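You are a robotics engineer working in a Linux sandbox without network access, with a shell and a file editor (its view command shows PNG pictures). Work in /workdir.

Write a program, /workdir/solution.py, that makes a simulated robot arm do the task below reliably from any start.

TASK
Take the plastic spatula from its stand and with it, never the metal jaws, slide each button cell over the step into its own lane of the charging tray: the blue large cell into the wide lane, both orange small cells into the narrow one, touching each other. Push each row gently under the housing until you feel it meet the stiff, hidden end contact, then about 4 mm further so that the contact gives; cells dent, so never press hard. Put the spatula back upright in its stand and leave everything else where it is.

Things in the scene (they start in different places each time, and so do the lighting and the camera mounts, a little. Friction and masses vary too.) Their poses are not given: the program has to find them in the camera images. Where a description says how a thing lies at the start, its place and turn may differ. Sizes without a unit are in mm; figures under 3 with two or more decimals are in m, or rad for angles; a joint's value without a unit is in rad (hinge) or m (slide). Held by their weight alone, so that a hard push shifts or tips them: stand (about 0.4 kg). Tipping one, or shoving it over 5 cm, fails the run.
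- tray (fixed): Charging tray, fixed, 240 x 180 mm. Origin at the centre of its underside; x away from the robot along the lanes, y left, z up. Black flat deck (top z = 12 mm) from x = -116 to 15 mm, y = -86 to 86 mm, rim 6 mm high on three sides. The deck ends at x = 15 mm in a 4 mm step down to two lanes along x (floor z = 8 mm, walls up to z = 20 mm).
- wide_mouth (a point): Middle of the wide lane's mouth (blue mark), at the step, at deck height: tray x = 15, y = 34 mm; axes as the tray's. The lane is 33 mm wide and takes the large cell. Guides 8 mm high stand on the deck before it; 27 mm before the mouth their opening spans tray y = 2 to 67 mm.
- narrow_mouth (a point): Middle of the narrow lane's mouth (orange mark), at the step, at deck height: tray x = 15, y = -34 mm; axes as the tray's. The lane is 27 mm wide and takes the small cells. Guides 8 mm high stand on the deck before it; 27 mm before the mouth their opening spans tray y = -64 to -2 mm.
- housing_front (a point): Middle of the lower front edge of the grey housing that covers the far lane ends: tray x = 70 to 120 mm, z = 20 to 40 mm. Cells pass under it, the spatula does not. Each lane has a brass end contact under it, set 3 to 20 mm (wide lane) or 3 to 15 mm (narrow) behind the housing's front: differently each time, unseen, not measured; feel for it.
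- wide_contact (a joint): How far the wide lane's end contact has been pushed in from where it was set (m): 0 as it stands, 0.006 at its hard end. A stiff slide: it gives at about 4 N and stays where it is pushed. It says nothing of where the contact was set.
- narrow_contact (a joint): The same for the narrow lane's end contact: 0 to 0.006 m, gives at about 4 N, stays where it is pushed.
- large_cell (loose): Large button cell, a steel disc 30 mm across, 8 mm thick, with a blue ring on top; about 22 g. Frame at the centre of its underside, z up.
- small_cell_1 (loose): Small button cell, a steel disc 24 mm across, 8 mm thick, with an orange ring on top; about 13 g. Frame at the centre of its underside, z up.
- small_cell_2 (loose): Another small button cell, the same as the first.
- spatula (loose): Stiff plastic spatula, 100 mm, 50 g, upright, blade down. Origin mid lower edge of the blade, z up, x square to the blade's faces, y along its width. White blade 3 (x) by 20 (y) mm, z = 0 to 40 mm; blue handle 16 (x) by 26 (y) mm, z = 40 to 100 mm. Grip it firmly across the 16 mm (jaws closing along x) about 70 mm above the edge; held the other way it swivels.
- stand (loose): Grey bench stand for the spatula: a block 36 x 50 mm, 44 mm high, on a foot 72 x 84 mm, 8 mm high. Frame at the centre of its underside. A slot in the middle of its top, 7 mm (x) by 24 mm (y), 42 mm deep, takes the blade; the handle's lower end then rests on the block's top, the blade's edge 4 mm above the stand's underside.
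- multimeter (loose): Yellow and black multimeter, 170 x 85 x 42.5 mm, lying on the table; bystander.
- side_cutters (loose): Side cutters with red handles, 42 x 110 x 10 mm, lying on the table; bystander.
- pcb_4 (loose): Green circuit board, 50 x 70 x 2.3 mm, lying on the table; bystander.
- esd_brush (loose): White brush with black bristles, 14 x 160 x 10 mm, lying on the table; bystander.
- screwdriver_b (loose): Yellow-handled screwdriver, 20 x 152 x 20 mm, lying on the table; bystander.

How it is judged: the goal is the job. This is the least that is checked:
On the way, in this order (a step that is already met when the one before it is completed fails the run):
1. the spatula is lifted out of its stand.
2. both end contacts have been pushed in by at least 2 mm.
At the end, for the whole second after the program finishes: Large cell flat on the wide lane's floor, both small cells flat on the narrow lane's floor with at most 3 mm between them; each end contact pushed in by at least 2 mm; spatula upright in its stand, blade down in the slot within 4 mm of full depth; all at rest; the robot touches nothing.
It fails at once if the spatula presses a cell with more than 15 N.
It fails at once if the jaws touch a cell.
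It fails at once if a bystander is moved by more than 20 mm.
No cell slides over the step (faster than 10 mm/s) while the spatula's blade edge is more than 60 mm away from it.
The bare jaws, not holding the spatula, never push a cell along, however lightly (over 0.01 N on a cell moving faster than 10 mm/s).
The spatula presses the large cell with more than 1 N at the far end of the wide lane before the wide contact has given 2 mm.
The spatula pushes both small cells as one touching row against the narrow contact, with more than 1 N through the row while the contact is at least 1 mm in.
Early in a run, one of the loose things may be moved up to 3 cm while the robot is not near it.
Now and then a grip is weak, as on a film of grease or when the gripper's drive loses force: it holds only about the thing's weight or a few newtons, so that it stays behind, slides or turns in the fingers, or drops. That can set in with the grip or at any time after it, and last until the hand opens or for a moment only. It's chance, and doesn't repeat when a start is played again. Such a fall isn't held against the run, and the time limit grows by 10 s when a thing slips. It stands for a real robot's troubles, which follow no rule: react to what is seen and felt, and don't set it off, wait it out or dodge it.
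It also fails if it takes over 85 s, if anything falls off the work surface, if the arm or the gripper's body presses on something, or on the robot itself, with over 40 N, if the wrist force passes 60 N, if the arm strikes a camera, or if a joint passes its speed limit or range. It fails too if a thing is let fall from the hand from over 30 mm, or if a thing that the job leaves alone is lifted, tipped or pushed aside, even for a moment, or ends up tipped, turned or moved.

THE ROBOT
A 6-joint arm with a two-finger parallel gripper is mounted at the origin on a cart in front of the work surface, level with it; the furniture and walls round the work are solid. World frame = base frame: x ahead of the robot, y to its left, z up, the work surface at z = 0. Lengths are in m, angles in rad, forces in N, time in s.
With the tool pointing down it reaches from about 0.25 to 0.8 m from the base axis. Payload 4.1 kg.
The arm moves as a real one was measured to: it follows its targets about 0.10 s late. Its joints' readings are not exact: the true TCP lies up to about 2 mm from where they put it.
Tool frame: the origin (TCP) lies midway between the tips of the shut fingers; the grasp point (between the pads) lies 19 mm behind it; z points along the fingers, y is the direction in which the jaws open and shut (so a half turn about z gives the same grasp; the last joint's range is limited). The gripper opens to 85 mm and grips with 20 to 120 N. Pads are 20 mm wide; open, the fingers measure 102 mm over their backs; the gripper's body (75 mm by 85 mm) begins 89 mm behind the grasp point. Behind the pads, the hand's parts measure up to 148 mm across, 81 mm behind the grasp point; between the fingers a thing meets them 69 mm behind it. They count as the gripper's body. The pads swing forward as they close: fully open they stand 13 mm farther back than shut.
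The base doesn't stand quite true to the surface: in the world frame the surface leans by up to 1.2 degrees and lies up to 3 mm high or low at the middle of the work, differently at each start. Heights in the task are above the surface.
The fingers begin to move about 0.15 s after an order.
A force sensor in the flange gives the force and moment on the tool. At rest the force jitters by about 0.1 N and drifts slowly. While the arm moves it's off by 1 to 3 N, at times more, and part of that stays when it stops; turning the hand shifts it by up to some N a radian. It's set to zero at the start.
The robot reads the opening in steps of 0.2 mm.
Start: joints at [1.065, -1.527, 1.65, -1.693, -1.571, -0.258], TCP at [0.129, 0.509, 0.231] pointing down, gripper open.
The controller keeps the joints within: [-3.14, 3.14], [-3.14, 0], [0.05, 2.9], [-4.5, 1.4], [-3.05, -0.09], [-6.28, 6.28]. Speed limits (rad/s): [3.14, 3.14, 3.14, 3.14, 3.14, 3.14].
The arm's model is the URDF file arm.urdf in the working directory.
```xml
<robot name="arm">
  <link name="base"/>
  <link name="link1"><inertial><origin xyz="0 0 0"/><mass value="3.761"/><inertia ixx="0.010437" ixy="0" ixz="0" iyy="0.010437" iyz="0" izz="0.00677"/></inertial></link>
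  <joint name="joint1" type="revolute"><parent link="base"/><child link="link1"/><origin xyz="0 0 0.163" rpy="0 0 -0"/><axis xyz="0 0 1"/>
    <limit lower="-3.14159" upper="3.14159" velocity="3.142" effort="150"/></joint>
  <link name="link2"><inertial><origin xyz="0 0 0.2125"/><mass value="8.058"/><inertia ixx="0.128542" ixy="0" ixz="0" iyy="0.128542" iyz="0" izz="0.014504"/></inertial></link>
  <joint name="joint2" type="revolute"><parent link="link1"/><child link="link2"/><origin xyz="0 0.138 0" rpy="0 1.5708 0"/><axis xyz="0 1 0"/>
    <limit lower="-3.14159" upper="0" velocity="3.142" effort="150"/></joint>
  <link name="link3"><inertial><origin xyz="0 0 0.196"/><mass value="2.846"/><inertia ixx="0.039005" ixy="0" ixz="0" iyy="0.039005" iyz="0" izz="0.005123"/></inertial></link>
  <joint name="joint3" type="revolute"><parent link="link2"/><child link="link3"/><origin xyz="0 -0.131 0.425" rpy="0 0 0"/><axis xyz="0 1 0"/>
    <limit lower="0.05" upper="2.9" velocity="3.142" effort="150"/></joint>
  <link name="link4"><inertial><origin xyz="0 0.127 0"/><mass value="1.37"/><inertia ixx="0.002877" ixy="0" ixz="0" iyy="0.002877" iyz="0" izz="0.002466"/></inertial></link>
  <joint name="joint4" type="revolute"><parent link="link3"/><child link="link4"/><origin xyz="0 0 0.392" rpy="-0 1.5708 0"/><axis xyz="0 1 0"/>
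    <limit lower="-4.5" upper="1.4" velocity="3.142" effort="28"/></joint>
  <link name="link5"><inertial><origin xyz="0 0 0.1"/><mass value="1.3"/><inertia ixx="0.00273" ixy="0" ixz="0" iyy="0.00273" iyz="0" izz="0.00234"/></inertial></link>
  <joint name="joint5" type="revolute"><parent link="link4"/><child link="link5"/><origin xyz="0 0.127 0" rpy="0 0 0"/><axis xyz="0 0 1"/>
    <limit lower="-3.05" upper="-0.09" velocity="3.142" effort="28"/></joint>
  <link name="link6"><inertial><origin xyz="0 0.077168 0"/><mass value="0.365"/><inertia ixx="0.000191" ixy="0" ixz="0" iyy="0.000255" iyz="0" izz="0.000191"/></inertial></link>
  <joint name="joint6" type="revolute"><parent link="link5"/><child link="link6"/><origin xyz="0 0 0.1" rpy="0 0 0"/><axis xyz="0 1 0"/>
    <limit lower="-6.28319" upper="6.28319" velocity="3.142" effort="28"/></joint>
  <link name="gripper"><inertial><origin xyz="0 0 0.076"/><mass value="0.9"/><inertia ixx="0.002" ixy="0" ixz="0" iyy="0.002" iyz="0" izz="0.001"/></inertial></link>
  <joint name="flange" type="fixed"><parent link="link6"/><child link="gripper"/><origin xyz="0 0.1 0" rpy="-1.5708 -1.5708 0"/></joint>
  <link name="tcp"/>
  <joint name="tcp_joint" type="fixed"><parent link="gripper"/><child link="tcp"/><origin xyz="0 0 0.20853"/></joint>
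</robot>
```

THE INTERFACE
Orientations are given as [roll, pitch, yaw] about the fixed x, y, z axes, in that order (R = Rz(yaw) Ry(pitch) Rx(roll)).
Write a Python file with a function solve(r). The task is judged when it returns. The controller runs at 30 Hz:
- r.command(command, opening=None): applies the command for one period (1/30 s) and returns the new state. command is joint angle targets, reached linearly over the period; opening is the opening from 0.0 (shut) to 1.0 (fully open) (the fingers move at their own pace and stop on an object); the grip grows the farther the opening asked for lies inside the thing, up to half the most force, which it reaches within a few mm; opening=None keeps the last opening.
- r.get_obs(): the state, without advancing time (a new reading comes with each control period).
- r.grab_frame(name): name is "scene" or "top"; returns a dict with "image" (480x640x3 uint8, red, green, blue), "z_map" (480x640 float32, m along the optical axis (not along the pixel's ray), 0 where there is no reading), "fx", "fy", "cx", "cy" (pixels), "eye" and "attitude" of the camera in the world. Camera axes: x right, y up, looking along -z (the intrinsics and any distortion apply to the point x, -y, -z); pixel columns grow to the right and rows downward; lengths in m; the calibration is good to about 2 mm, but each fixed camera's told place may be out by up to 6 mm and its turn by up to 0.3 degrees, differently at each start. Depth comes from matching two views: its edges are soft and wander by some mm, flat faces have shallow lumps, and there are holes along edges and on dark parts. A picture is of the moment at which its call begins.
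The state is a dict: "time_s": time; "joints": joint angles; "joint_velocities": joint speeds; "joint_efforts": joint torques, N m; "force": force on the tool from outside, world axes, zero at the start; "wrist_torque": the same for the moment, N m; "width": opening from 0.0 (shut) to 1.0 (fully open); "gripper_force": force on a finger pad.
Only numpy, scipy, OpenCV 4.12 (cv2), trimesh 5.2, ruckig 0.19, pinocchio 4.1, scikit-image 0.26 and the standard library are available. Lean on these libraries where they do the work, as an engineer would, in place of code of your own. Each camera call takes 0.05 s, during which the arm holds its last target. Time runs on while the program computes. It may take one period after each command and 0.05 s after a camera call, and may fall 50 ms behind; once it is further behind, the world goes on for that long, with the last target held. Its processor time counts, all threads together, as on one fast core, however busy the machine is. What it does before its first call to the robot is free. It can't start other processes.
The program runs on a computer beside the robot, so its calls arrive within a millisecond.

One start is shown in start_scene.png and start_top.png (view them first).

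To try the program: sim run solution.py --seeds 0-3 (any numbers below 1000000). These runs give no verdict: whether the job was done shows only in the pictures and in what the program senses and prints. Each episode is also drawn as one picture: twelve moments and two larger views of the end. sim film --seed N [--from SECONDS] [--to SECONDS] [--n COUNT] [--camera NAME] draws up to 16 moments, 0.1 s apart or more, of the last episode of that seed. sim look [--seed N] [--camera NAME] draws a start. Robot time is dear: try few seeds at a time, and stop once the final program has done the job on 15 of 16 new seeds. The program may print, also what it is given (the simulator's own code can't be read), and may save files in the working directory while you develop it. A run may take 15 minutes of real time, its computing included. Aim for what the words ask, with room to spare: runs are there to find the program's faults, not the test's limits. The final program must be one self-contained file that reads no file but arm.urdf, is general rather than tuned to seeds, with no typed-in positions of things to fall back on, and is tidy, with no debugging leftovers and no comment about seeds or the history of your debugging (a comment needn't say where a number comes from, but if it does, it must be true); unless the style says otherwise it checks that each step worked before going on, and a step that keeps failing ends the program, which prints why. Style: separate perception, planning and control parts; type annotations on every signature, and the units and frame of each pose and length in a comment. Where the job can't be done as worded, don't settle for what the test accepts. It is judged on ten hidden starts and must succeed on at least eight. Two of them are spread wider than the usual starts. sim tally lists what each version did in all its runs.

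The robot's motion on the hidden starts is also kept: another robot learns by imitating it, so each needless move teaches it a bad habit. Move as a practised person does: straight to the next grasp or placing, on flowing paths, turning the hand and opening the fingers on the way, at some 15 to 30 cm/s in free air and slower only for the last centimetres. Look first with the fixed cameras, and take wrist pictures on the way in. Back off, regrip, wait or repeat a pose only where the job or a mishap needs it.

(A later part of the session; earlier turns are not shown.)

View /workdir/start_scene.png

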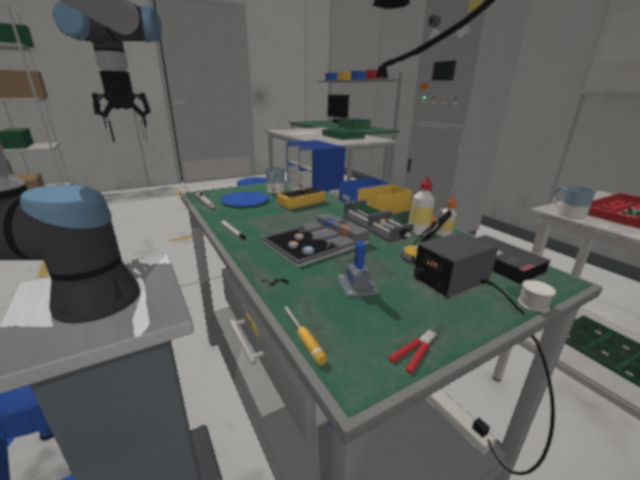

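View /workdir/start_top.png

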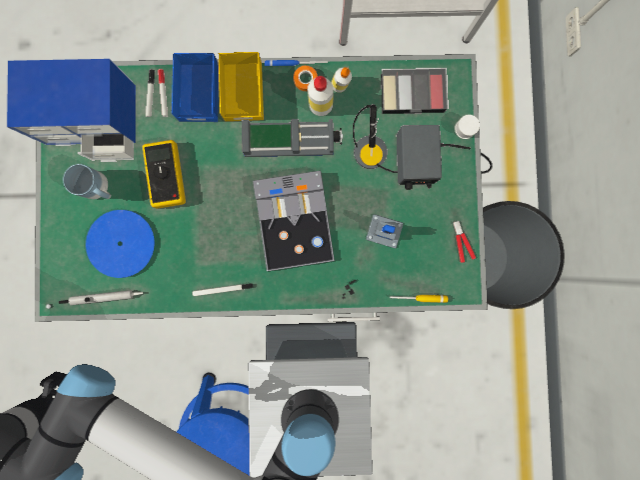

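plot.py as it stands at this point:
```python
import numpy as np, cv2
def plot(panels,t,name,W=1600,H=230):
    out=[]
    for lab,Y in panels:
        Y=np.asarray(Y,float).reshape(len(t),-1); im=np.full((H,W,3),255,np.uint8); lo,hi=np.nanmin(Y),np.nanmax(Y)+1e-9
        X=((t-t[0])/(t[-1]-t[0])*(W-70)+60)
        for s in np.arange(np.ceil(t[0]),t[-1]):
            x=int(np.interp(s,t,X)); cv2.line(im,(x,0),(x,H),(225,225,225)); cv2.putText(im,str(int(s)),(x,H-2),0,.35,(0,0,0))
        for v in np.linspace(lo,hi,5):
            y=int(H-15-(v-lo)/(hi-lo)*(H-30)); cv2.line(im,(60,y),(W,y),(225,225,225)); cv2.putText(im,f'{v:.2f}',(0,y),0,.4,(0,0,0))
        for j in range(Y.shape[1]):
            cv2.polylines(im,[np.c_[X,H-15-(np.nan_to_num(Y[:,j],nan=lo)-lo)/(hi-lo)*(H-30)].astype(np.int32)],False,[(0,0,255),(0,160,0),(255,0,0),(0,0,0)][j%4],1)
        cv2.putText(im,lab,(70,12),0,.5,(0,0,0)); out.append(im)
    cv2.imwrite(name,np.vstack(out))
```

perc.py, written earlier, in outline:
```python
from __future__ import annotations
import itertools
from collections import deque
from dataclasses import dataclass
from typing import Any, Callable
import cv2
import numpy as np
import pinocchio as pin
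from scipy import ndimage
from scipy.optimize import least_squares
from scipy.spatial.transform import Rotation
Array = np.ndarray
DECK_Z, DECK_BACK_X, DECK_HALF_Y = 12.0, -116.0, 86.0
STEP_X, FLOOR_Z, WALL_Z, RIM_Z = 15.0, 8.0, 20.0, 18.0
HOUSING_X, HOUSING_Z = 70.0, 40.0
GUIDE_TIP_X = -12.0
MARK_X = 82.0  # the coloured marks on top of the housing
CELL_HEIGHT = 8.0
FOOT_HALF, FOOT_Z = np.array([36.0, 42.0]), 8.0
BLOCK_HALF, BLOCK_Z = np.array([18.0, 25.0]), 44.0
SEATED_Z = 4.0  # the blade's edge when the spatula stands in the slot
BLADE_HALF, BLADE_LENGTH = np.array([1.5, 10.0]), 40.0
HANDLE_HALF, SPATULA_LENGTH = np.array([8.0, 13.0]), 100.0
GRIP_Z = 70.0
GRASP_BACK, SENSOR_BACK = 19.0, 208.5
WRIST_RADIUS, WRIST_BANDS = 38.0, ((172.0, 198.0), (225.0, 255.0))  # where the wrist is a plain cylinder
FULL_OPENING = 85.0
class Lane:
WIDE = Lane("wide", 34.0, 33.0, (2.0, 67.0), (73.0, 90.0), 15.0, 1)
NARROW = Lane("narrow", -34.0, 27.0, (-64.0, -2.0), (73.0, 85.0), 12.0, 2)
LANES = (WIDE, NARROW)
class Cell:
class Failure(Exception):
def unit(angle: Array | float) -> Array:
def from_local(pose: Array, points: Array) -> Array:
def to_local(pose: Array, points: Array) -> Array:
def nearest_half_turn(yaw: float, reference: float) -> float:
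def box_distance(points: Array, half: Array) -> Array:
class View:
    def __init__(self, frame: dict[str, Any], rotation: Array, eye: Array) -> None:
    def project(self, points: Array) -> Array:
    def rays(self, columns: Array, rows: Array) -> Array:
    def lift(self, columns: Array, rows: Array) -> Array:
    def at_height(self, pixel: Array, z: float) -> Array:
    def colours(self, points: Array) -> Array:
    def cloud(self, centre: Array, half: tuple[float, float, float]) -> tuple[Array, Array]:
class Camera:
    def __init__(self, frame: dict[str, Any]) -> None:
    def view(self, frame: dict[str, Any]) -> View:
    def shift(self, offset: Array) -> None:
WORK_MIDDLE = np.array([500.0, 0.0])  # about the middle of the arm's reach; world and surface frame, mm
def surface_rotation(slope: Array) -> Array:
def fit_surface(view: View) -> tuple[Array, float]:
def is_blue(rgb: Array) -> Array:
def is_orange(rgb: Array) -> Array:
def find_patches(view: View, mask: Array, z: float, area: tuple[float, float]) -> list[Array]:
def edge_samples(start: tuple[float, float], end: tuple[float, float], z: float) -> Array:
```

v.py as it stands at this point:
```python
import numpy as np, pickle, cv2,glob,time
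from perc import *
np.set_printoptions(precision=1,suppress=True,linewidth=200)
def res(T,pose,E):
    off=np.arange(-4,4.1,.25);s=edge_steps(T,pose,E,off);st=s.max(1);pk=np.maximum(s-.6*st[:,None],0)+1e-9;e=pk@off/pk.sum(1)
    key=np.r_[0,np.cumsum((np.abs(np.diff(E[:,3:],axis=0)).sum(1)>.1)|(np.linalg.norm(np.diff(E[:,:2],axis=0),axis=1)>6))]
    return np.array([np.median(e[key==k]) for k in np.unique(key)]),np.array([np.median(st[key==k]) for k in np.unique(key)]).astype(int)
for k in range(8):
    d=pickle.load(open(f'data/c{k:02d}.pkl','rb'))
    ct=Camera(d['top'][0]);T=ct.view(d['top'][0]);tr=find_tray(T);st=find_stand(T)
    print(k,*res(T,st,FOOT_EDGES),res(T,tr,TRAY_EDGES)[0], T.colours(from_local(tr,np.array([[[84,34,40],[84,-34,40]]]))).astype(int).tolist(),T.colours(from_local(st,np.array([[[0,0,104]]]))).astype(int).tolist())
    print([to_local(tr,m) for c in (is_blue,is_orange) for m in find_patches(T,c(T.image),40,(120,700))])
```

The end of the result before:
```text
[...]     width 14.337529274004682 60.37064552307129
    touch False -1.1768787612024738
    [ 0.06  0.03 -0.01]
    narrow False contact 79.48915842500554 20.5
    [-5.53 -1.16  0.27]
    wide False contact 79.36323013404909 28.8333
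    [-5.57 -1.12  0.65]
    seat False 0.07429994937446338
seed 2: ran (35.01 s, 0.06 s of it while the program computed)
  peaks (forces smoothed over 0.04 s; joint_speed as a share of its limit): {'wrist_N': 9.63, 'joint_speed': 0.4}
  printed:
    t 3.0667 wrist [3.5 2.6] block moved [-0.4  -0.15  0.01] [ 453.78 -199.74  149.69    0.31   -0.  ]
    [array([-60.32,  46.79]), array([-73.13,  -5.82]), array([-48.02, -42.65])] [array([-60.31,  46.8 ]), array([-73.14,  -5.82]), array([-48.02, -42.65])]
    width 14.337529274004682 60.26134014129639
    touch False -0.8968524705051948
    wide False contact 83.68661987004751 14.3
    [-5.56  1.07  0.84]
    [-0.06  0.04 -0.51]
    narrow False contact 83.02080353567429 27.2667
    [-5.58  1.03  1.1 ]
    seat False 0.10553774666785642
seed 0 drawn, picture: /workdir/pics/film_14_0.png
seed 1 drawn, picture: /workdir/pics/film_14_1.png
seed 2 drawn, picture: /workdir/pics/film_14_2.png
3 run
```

```bash
cd /workdir; ls d2; cat > v.py <<'E'
import numpy as np, pickle, cv2,glob
from plot import plot
from perc import *
log,fr,info=pickle.load(open('d2/n41842.pkl','rb'))
log=[l for l in log if l[1] is not None]
t=np.array([l[0]['time_s'] for l in log]);P=np.array([l[1] for l in log])
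M=np.array([l[0]['wrist_torque'] for l in log])
plot([('F',[l[0]['force'] for l in log]),('M/lever',np.c_[-M[:,1],M[:,0]]/.2595),('xy',np.clip(to_local(info['tray'],P[:,:2]),-100,100)),('z',np.clip(P[:,2]-51,0,70)),('w',np.clip([l[0]['width']*85 for l in log],12,20)),('g',[l[0]['gripper_force'] for l in log])],t,'o1.png',W=1900)
for a,b in((19.8,21.9),(7.6,9.0),(4.2,5.3)):
  for i in np.flatnonzero((t>a)&(t<b)): print(round(t[i],2),to_local(info['tray'],P[i,:3]).round(2),log[i][0]['force'].round(1),(np.array([-M[i,1],M[i,0]])/.2595).round(2),round(log[i][0]['width']*85,1))
S=[f for f in fr if f[0]=='scene'][2:]
ims=[cv2.resize(f[3]['image'][170:310,255:405,::-1],None,fx=3,fy=3,interpolation=cv2.INTER_CUBIC) for f in S]
ims+=[ims[0]*0]*(16-len(ims))
cv2.imwrite('o2.png',np.vstack([np.hstack(ims[i:i+4]) for i in range(0,16,4)]))
E
python v.py
```

View /workdir/o1.png

View /workdir/o2.png

View /workdir/pics/film_14_1.png

```text
e37743.pkl
e39671.pkl
e41842.pkl
n37743.pkl
n39671.pkl
n41842.pkl
19.83 [ 21.83 -33.98  63.29] [ 0.7  0.9 -0.9] [ 0.08 -0.02] 14.3
19.87 [ 22.22 -34.    63.29] [ 0.8  0.9 -0.8] [ 0.07 -0.05] 14.3
19.9 [ 22.58 -33.97  63.25] [ 0.6  1.1 -0.9] [ 0.09 -0.02] 14.3
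19.93 [ 23.   -33.98  63.3 ] [ 0.6  0.9 -0.5] [ 0.1  -0.04] 14.3
19.97 [ 23.41 -33.99  63.27] [ 0.8  1.4 -0.5] [ 0.07 -0.04] 14.3
20.0 [ 23.81 -33.99  63.28] [ 0.6  1.3 -0.7] [ 0.1  -0.05] 14.3
20.03 [ 24.21 -33.97  63.3 ] [ 0.5  1.  -0.5] [ 0.07 -0.03] 14.3
20.07 [ 24.6  -33.96  63.3 ] [ 0.   0.9 -0.4] [ 0.05 -0.05] 14.3
20.1 [ 24.98 -34.    63.28] [ 0.5  1.3 -1.1] [ 0.09 -0.05] 14.3
20.13 [ 25.38 -34.    63.29] [ 0.4  1.2 -0.5] [ 0.09 -0.05] 14.3
20.17 [ 25.79 -33.99  63.27] [ 0.5  1.4 -0.7] [ 0.04 -0.06] 14.3
20.2 [ 26.18 -34.02  63.32] [ 0.6  1.5 -0.1] [ 0.08 -0.  ] 14.3
20.23 [ 26.57 -34.01  63.27] [ 0.6  1.5 -0.7] [ 0.08 -0.06] 14.3
20.27 [ 26.98 -34.    63.31] [ 0.8  1.4 -0.9] [ 0.02 -0.08] 14.3
20.3 [ 27.36 -33.98  63.28] [ 0.5  1.1 -1.1] [ 0.07 -0.03] 14.3
20.33 [ 27.75 -34.01  63.26] [ 0.6  1.3 -1. ] [ 0.06 -0.03] 14.3
20.37 [ 28.16 -33.98  63.29] [ 0.7  1.1 -0.7] [ 0.05 -0.04] 14.3
20.4 [ 28.5  -33.99  63.24] [ 0.5  1.  -0.8] [ 0.03 -0.06] 14.3
20.43 [ 28.96 -34.    63.28] [ 0.8  1.4 -1.1] [ 0.08 -0.05] 14.3
20.47 [ 29.3  -33.97  63.26] [-0.   0.8 -0.6] [-1.16 -0.29] 14.3
20.5 [ 29.7  -33.99  63.25] [-1.1  0.8 -0.3] [-2.59 -0.58] 14.3
20.53 [ 29.99 -33.99  63.22] [-2.1  0.4  0.2] [-4.02 -0.86] 14.3
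20.57 [ 30.28 -33.98  63.18] [-3.1 -0.   0.1] [-5.39 -1.19] 14.3
20.6 [ 30.54 -33.98  63.1 ] [-3.7  0.2  0.2] [-5.58 -1.22] 14.3
20.63 [ 30.8  -33.97  63.02] [-3.3 -0.2  0.1] [-5.52 -1.21] 14.3
20.67 [ 31.19 -33.96  63.03] [-3.3  0.   0. ] [-5.49 -1.2 ] 14.3
20.7 [ 31.53 -33.97  63.01] [-3.2  0.1  0.6] [-5.51 -1.12] 14.3
20.73 [ 31.86 -33.95  62.98] [-3.5  0.   0.6] [-5.5  -1.16] 14.3
20.77 [ 32.21 -33.98  62.99] [-3.4 -0.1  0.5] [-5.47 -1.14] 14.3
20.8 [ 32.52 -33.97  62.97] [-3.4 -0.2  0.2] [-5.46 -1.15] 14.3
20.83 [ 32.79 -33.95  62.98] [-3.5 -0.3  0.2] [-5.46 -1.19] 14.3
20.87 [ 33.01 -33.97  62.96] [-3.4 -0.2  0. ] [-5.5  -1.19] 14.3
20.9 [ 33.25 -33.95  63.01] [-3.3 -0.4 -0.1] [-5.47 -1.15] 14.3
20.93 [ 33.41 -33.95  63.02] [-3.3  0.  -0. ] [-5.43 -1.22] 14.3
20.97 [ 33.51 -33.96  62.99] [-3.1  0.3  0. ] [-5.44 -1.16] 14.3
21.0 [ 33.61 -33.97  63.  ] [-3.4  0.2  0.1] [-5.38 -1.11] 14.3
21.03 [ 33.64 -33.93  62.96] [-3.5  0.3 -0.1] [-5.39 -1.18] 14.3
21.07 [ 33.69 -33.96  63.  ] [-3.4  0.4  0.1] [-5.39 -1.17] 14.3
21.2 [ 33.71 -33.95  62.98] [-3.2  0.3  0.1] [-5.39 -1.21] 14.3
21.23 [ 33.71 -33.94  62.99] [-3.3  0.4 -0.1] [-5.43 -1.18] 14.3
21.27 [ 33.71 -33.96  62.97] [-2.8  0.  -0.2] [-5.19 -1.14] 14.3
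21.3 [ 33.69 -33.97  62.98] [-2.9  0.2 -0.1] [-4.81 -1.07] 14.3
21.33 [ 33.68 -33.98  63.01] [-2.4  0.5 -0.1] [-4.25 -0.9 ] 14.3
21.37 [ 33.61 -34.    63.04] [-1.4  0.5 -0.4] [-3.29 -0.74] 14.3
21.4 [ 33.43 -34.02  63.11] [-0.8  0.8 -0.8] [-2.06 -0.45] 14.3
21.43 [ 33.18 -34.    63.31] [ 0.1  1.  -0.8] [-0.83 -0.21] 14.3
21.47 [ 32.92 -33.98  63.77] [ 0.8  1.1 -1.2] [0.15 0.01] 14.3
21.5 [ 32.56 -33.93  64.6 ] [ 0.6  1.3 -1.4] [ 0.2  -0.02] 14.3
21.53 [ 32.19 -33.98  65.9 ] [ 0.8  1.5 -1. ] [ 0.14 -0.03] 14.3
21.57 [ 31.82 -33.96  67.7 ] [ 1.   0.7 -1.3] [ 0.19 -0.  ] 14.3
21.6 [ 31.46 -33.98  70.02] [ 0.6  0.9 -1.2] [0.29 0.03] 14.3
21.63 [ 31.04 -34.04  72.68] [ 1.9  1.3 -0.7] [0.39 0.06] 14.3
21.67 [ 30.45 -34.22  75.54] [ 1.8  1.6 -0. ] [0.53 0.11] 14.3
21.7 [ 29.41 -34.45  78.21] [2.  1.6 0.2] [0.55 0.15] 14.3
21.73 [ 27.78 -34.85  80.59] [2.5 1.1 1.1] [0.58 0.2 ] 14.3
21.77 [ 25.49 -35.39  82.47] [2.4 1.6 0.2] [0.58 0.19] 14.3
21.8 [ 22.5  -36.1   83.89] [2.2 2.3 0.5] [0.44 0.1 ] 14.3
21.83 [ 18.88 -36.93  84.78] [2.2 1.9 0.5] [0.34 0.12] 14.3
21.87 [ 14.78 -37.9   85.31] [1.5 0.9 0.2] [0.27 0.07] 14.3
7.67 [-65.82   9.9   68.72] [-0.1 -0.4 -0.3] [ 0.13 -0.03] 14.3
7.7 [-65.78   9.87  68.07] [ 0.  -0.4 -0.2] [ 0.13 -0.02] 14.3
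7.73 [-65.77   9.85  67.98] [-0.1 -0.  -0. ] [0.12 0.  ] 14.3
7.77 [-65.76   9.88  67.95] [-0.1 -0.1 -0. ] [ 0.18 -0.  ] 14.3
7.8 [-65.74   9.84  67.98] [-0.2 -0.2  0.3] [ 0.12 -0.02] 14.3
7.83 [-65.75   9.87  67.95] [-0.1 -0.3 -0.1] [ 0.15 -0.05] 14.3
7.87 [-65.76   9.86  67.95] [-0.1 -0.2  0.1] [ 0.16 -0.05] 14.3
7.9 [-65.74   9.88  67.94] [-0.1 -0.2 -0.1] [ 0.11 -0.03] 14.3
7.93 [-65.73   9.85  67.94] [ 0.  -0.1  0.1] [ 0.1  -0.02] 14.3
7.97 [-65.71   9.88  67.88] [ 0.3 -0.3  0.1] [ 0.12 -0.04] 14.3
8.0 [-65.75   9.87  67.79] [-0.  -0.1  0.3] [ 0.14 -0.03] 14.3
8.03 [-65.71   9.86  67.74] [-0.1 -0.4  0.1] [ 0.18 -0.05] 14.3
8.07 [-65.73   9.87  67.58] [-0.2  0.1  0. ] [ 0.16 -0.02] 14.3
8.1 [-65.72   9.86  67.45] [-0.2 -0.3  0.3] [0.13 0.01] 14.3
8.13 [-65.73   9.86  67.29] [-0.1 -0.   0.1] [ 0.15 -0.05] 14.3
8.17 [-65.74   9.87  67.1 ] [-0.1 -0.1  0.1] [ 0.12 -0.02] 14.3
8.2 [-65.74   9.86  66.91] [ 0.   0.2 -0.1] [ 0.13 -0.  ] 14.3
8.23 [-65.76   9.88  66.69] [-0.1  0.2 -0.3] [ 0.14 -0.01] 14.3
8.27 [-65.74   9.89  66.52] [-0.5 -0.1 -0.3] [0.13 0.01] 14.3
8.3 [-65.73   9.87  66.32] [-0.4 -0.2  0.3] [ 0.12 -0.02] 14.3
8.33 [-65.73   9.89  66.12] [-0.2 -0.3  0.1] [0.16 0.  ] 14.3
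8.37 [-65.75   9.87  65.93] [-0.7 -0.4  0.3] [0.1 0. ] 14.3
8.4 [-65.73   9.85  65.74] [-0.1 -0.2  0.1] [ 0.1  -0.02] 14.3
8.43 [-65.74   9.86  65.51] [-0.3  0.1 -0.2] [ 0.14 -0.03] 14.3
8.47 [-65.75   9.87  65.34] [-0.4 -0.3 -0.1] [0.15 0.01] 14.3
8.5 [-65.72   9.87  65.16] [-0.1 -0.1  0.1] [0.12 0.03] 14.3
8.53 [-65.71   9.86  64.95] [-0.6 -0.2  0.1] [ 0.13 -0.  ] 14.3
8.57 [-65.74   9.87  64.74] [-0.7 -0.2 -0.1] [ 0.16 -0.01] 14.3
8.6 [-65.74   9.89  64.55] [-0.7  0.2 -0.2] [ 0.11 -0.01] 14.3
8.63 [-65.74   9.87  64.34] [-0.7  0.   0.2] [ 0.14 -0.01] 14.3
8.67 [-65.72   9.88  64.17] [-0.8  0.   0. ] [ 0.13 -0.05] 14.3
8.7 [-65.73   9.87  63.97] [-0.6 -0.1 -0.1] [ 0.13 -0.03] 14.3
8.73 [-65.73   9.85  63.77] [-0.3 -0.1 -0.3] [ 0.13 -0.05] 14.3
8.77 [-65.7    9.86  63.6 ] [-0.2 -0.2  0. ] [0.15 0.02] 14.3
8.8 [-65.73   9.85  63.37] [-0.6 -0.  -0.3] [ 0.1  -0.04] 14.3
8.83 [-65.72   9.87  63.19] [-0.6 -0.1  0.2] [ 0.14 -0.01] 14.3
8.87 [-65.72   9.86  62.99] [-0.8 -0.1  0.3] [ 0.13 -0.01] 14.3
8.9 [-65.74   9.86  62.78] [-0.5 -0.1  0.2] [0.14 0.01] 14.3
8.93 [-65.74   9.86  62.58] [-0.8 -0.2 -0.2] [0.15 0.01] 14.3
8.97 [-65.75   9.87  62.37] [-0.5 -0.2 -0. ] [ 0.12 -0.02] 14.3
4.22 [-123.01 -349.06   55.03] [0.7 0.5 0.1] [ 0.18 -0.05] 32.1
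4.3 [-122.95 -349.06   54.99] [0.5 0.8 0.1] [0.15 0.02] 19.7
4.33 [-122.93 -349.1    55.  ] [ 0.6  2.7 12.1] [-0.26  1.69] 15.0
4.37 [-122.9  -349.14   55.03] [0.5 0.7 2.5] [0.07 0.15] 14.3
4.4 [-122.82 -349.27   55.21] [0.4 0.8 2.6] [ 0.25 -0.03] 14.3
4.43 [-122.8  -349.25   55.19] [0.6 0.9 2.4] [0.24 0.02] 14.3
4.47 [-122.82 -349.23   55.2 ] [0.5 1.1 2.2] [ 0.27 -0.  ] 14.3
4.5 [-122.85 -349.26   55.18] [0.6 1.1 2.7] [0.28 0.01] 14.3
4.53 [-122.8  -349.25   55.19] [0.4 1.  2.2] [0.26 0.  ] 14.3
4.57 [-122.81 -349.25   55.19] [0.5 1.1 2.3] [0.24 0.05] 14.3
4.6 [-122.8  -349.23   55.19] [0.7 0.9 2.1] [0.26 0.01] 14.3
4.63 [-122.79 -349.24   55.22] [0.7 1.2 2.2] [0.27 0.01] 14.3
4.67 [-122.81 -349.23   55.18] [0.4 0.8 2.4] [0.26 0.05] 14.3
4.7 [-122.81 -349.24   55.18] [0.2 0.8 2.3] [0.3  0.01] 14.3
4.73 [-122.83 -349.24   55.18] [0.5 0.8 2.3] [0.26 0.04] 14.3
4.77 [-122.81 -349.22   55.19] [0.5 1.4 2.2] [0.27 0.04] 14.3
4.8 [-122.79 -349.24   55.19] [0.7 1.2 2.4] [0.24 0.08] 14.3
4.88 [-122.8  -349.24   55.23] [0.4 0.9 2. ] [ 0.29 -0.02] 14.3
4.92 [-122.82 -349.26   55.21] [0.8 0.9 1.6] [ 0.36 -0.05] 14.3
4.95 [-122.79 -349.24   55.21] [0.7 0.5 0.4] [ 0.42 -0.14] 14.3
4.98 [-122.82 -349.22   55.25] [ 0.1  0.2 -0.8] [ 0.14 -0.03] 14.3
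5.02 [-122.92 -349.09   55.3 ] [ 0.5  0.7 -0.8] [ 0.13 -0.01] 14.3
5.05 [-122.98 -349.05   55.69] [ 0.2  0.8 -1.1] [ 0.16 -0.05] 14.3
5.08 [-123.01 -349.01   56.44] [ 0.3  1.3 -1.2] [ 0.18 -0.05] 14.3
5.12 [-123.04 -348.94   57.65] [ 0.8  0.8 -1.1] [0.09 0.02] 14.3
5.15 [-123.03 -348.92   59.43] [ 0.8  0.6 -1. ] [ 0.13 -0.  ] 14.3
5.18 [-123.02 -348.96   61.81] [ 0.6  0.8 -0.8] [ 0.13 -0.05] 14.3
5.22 [-123.02 -348.95   64.65] [ 0.8  1.2 -1.3] [ 0.11 -0.07] 14.3
5.25 [-123.01 -348.98   67.85] [ 0.4  1.1 -2. ] [ 0.08 -0.09] 14.3
5.28 [-123.01 -348.99   71.33] [ 0.4  0.4 -1.6] [ 0.09 -0.11] 14.3
```

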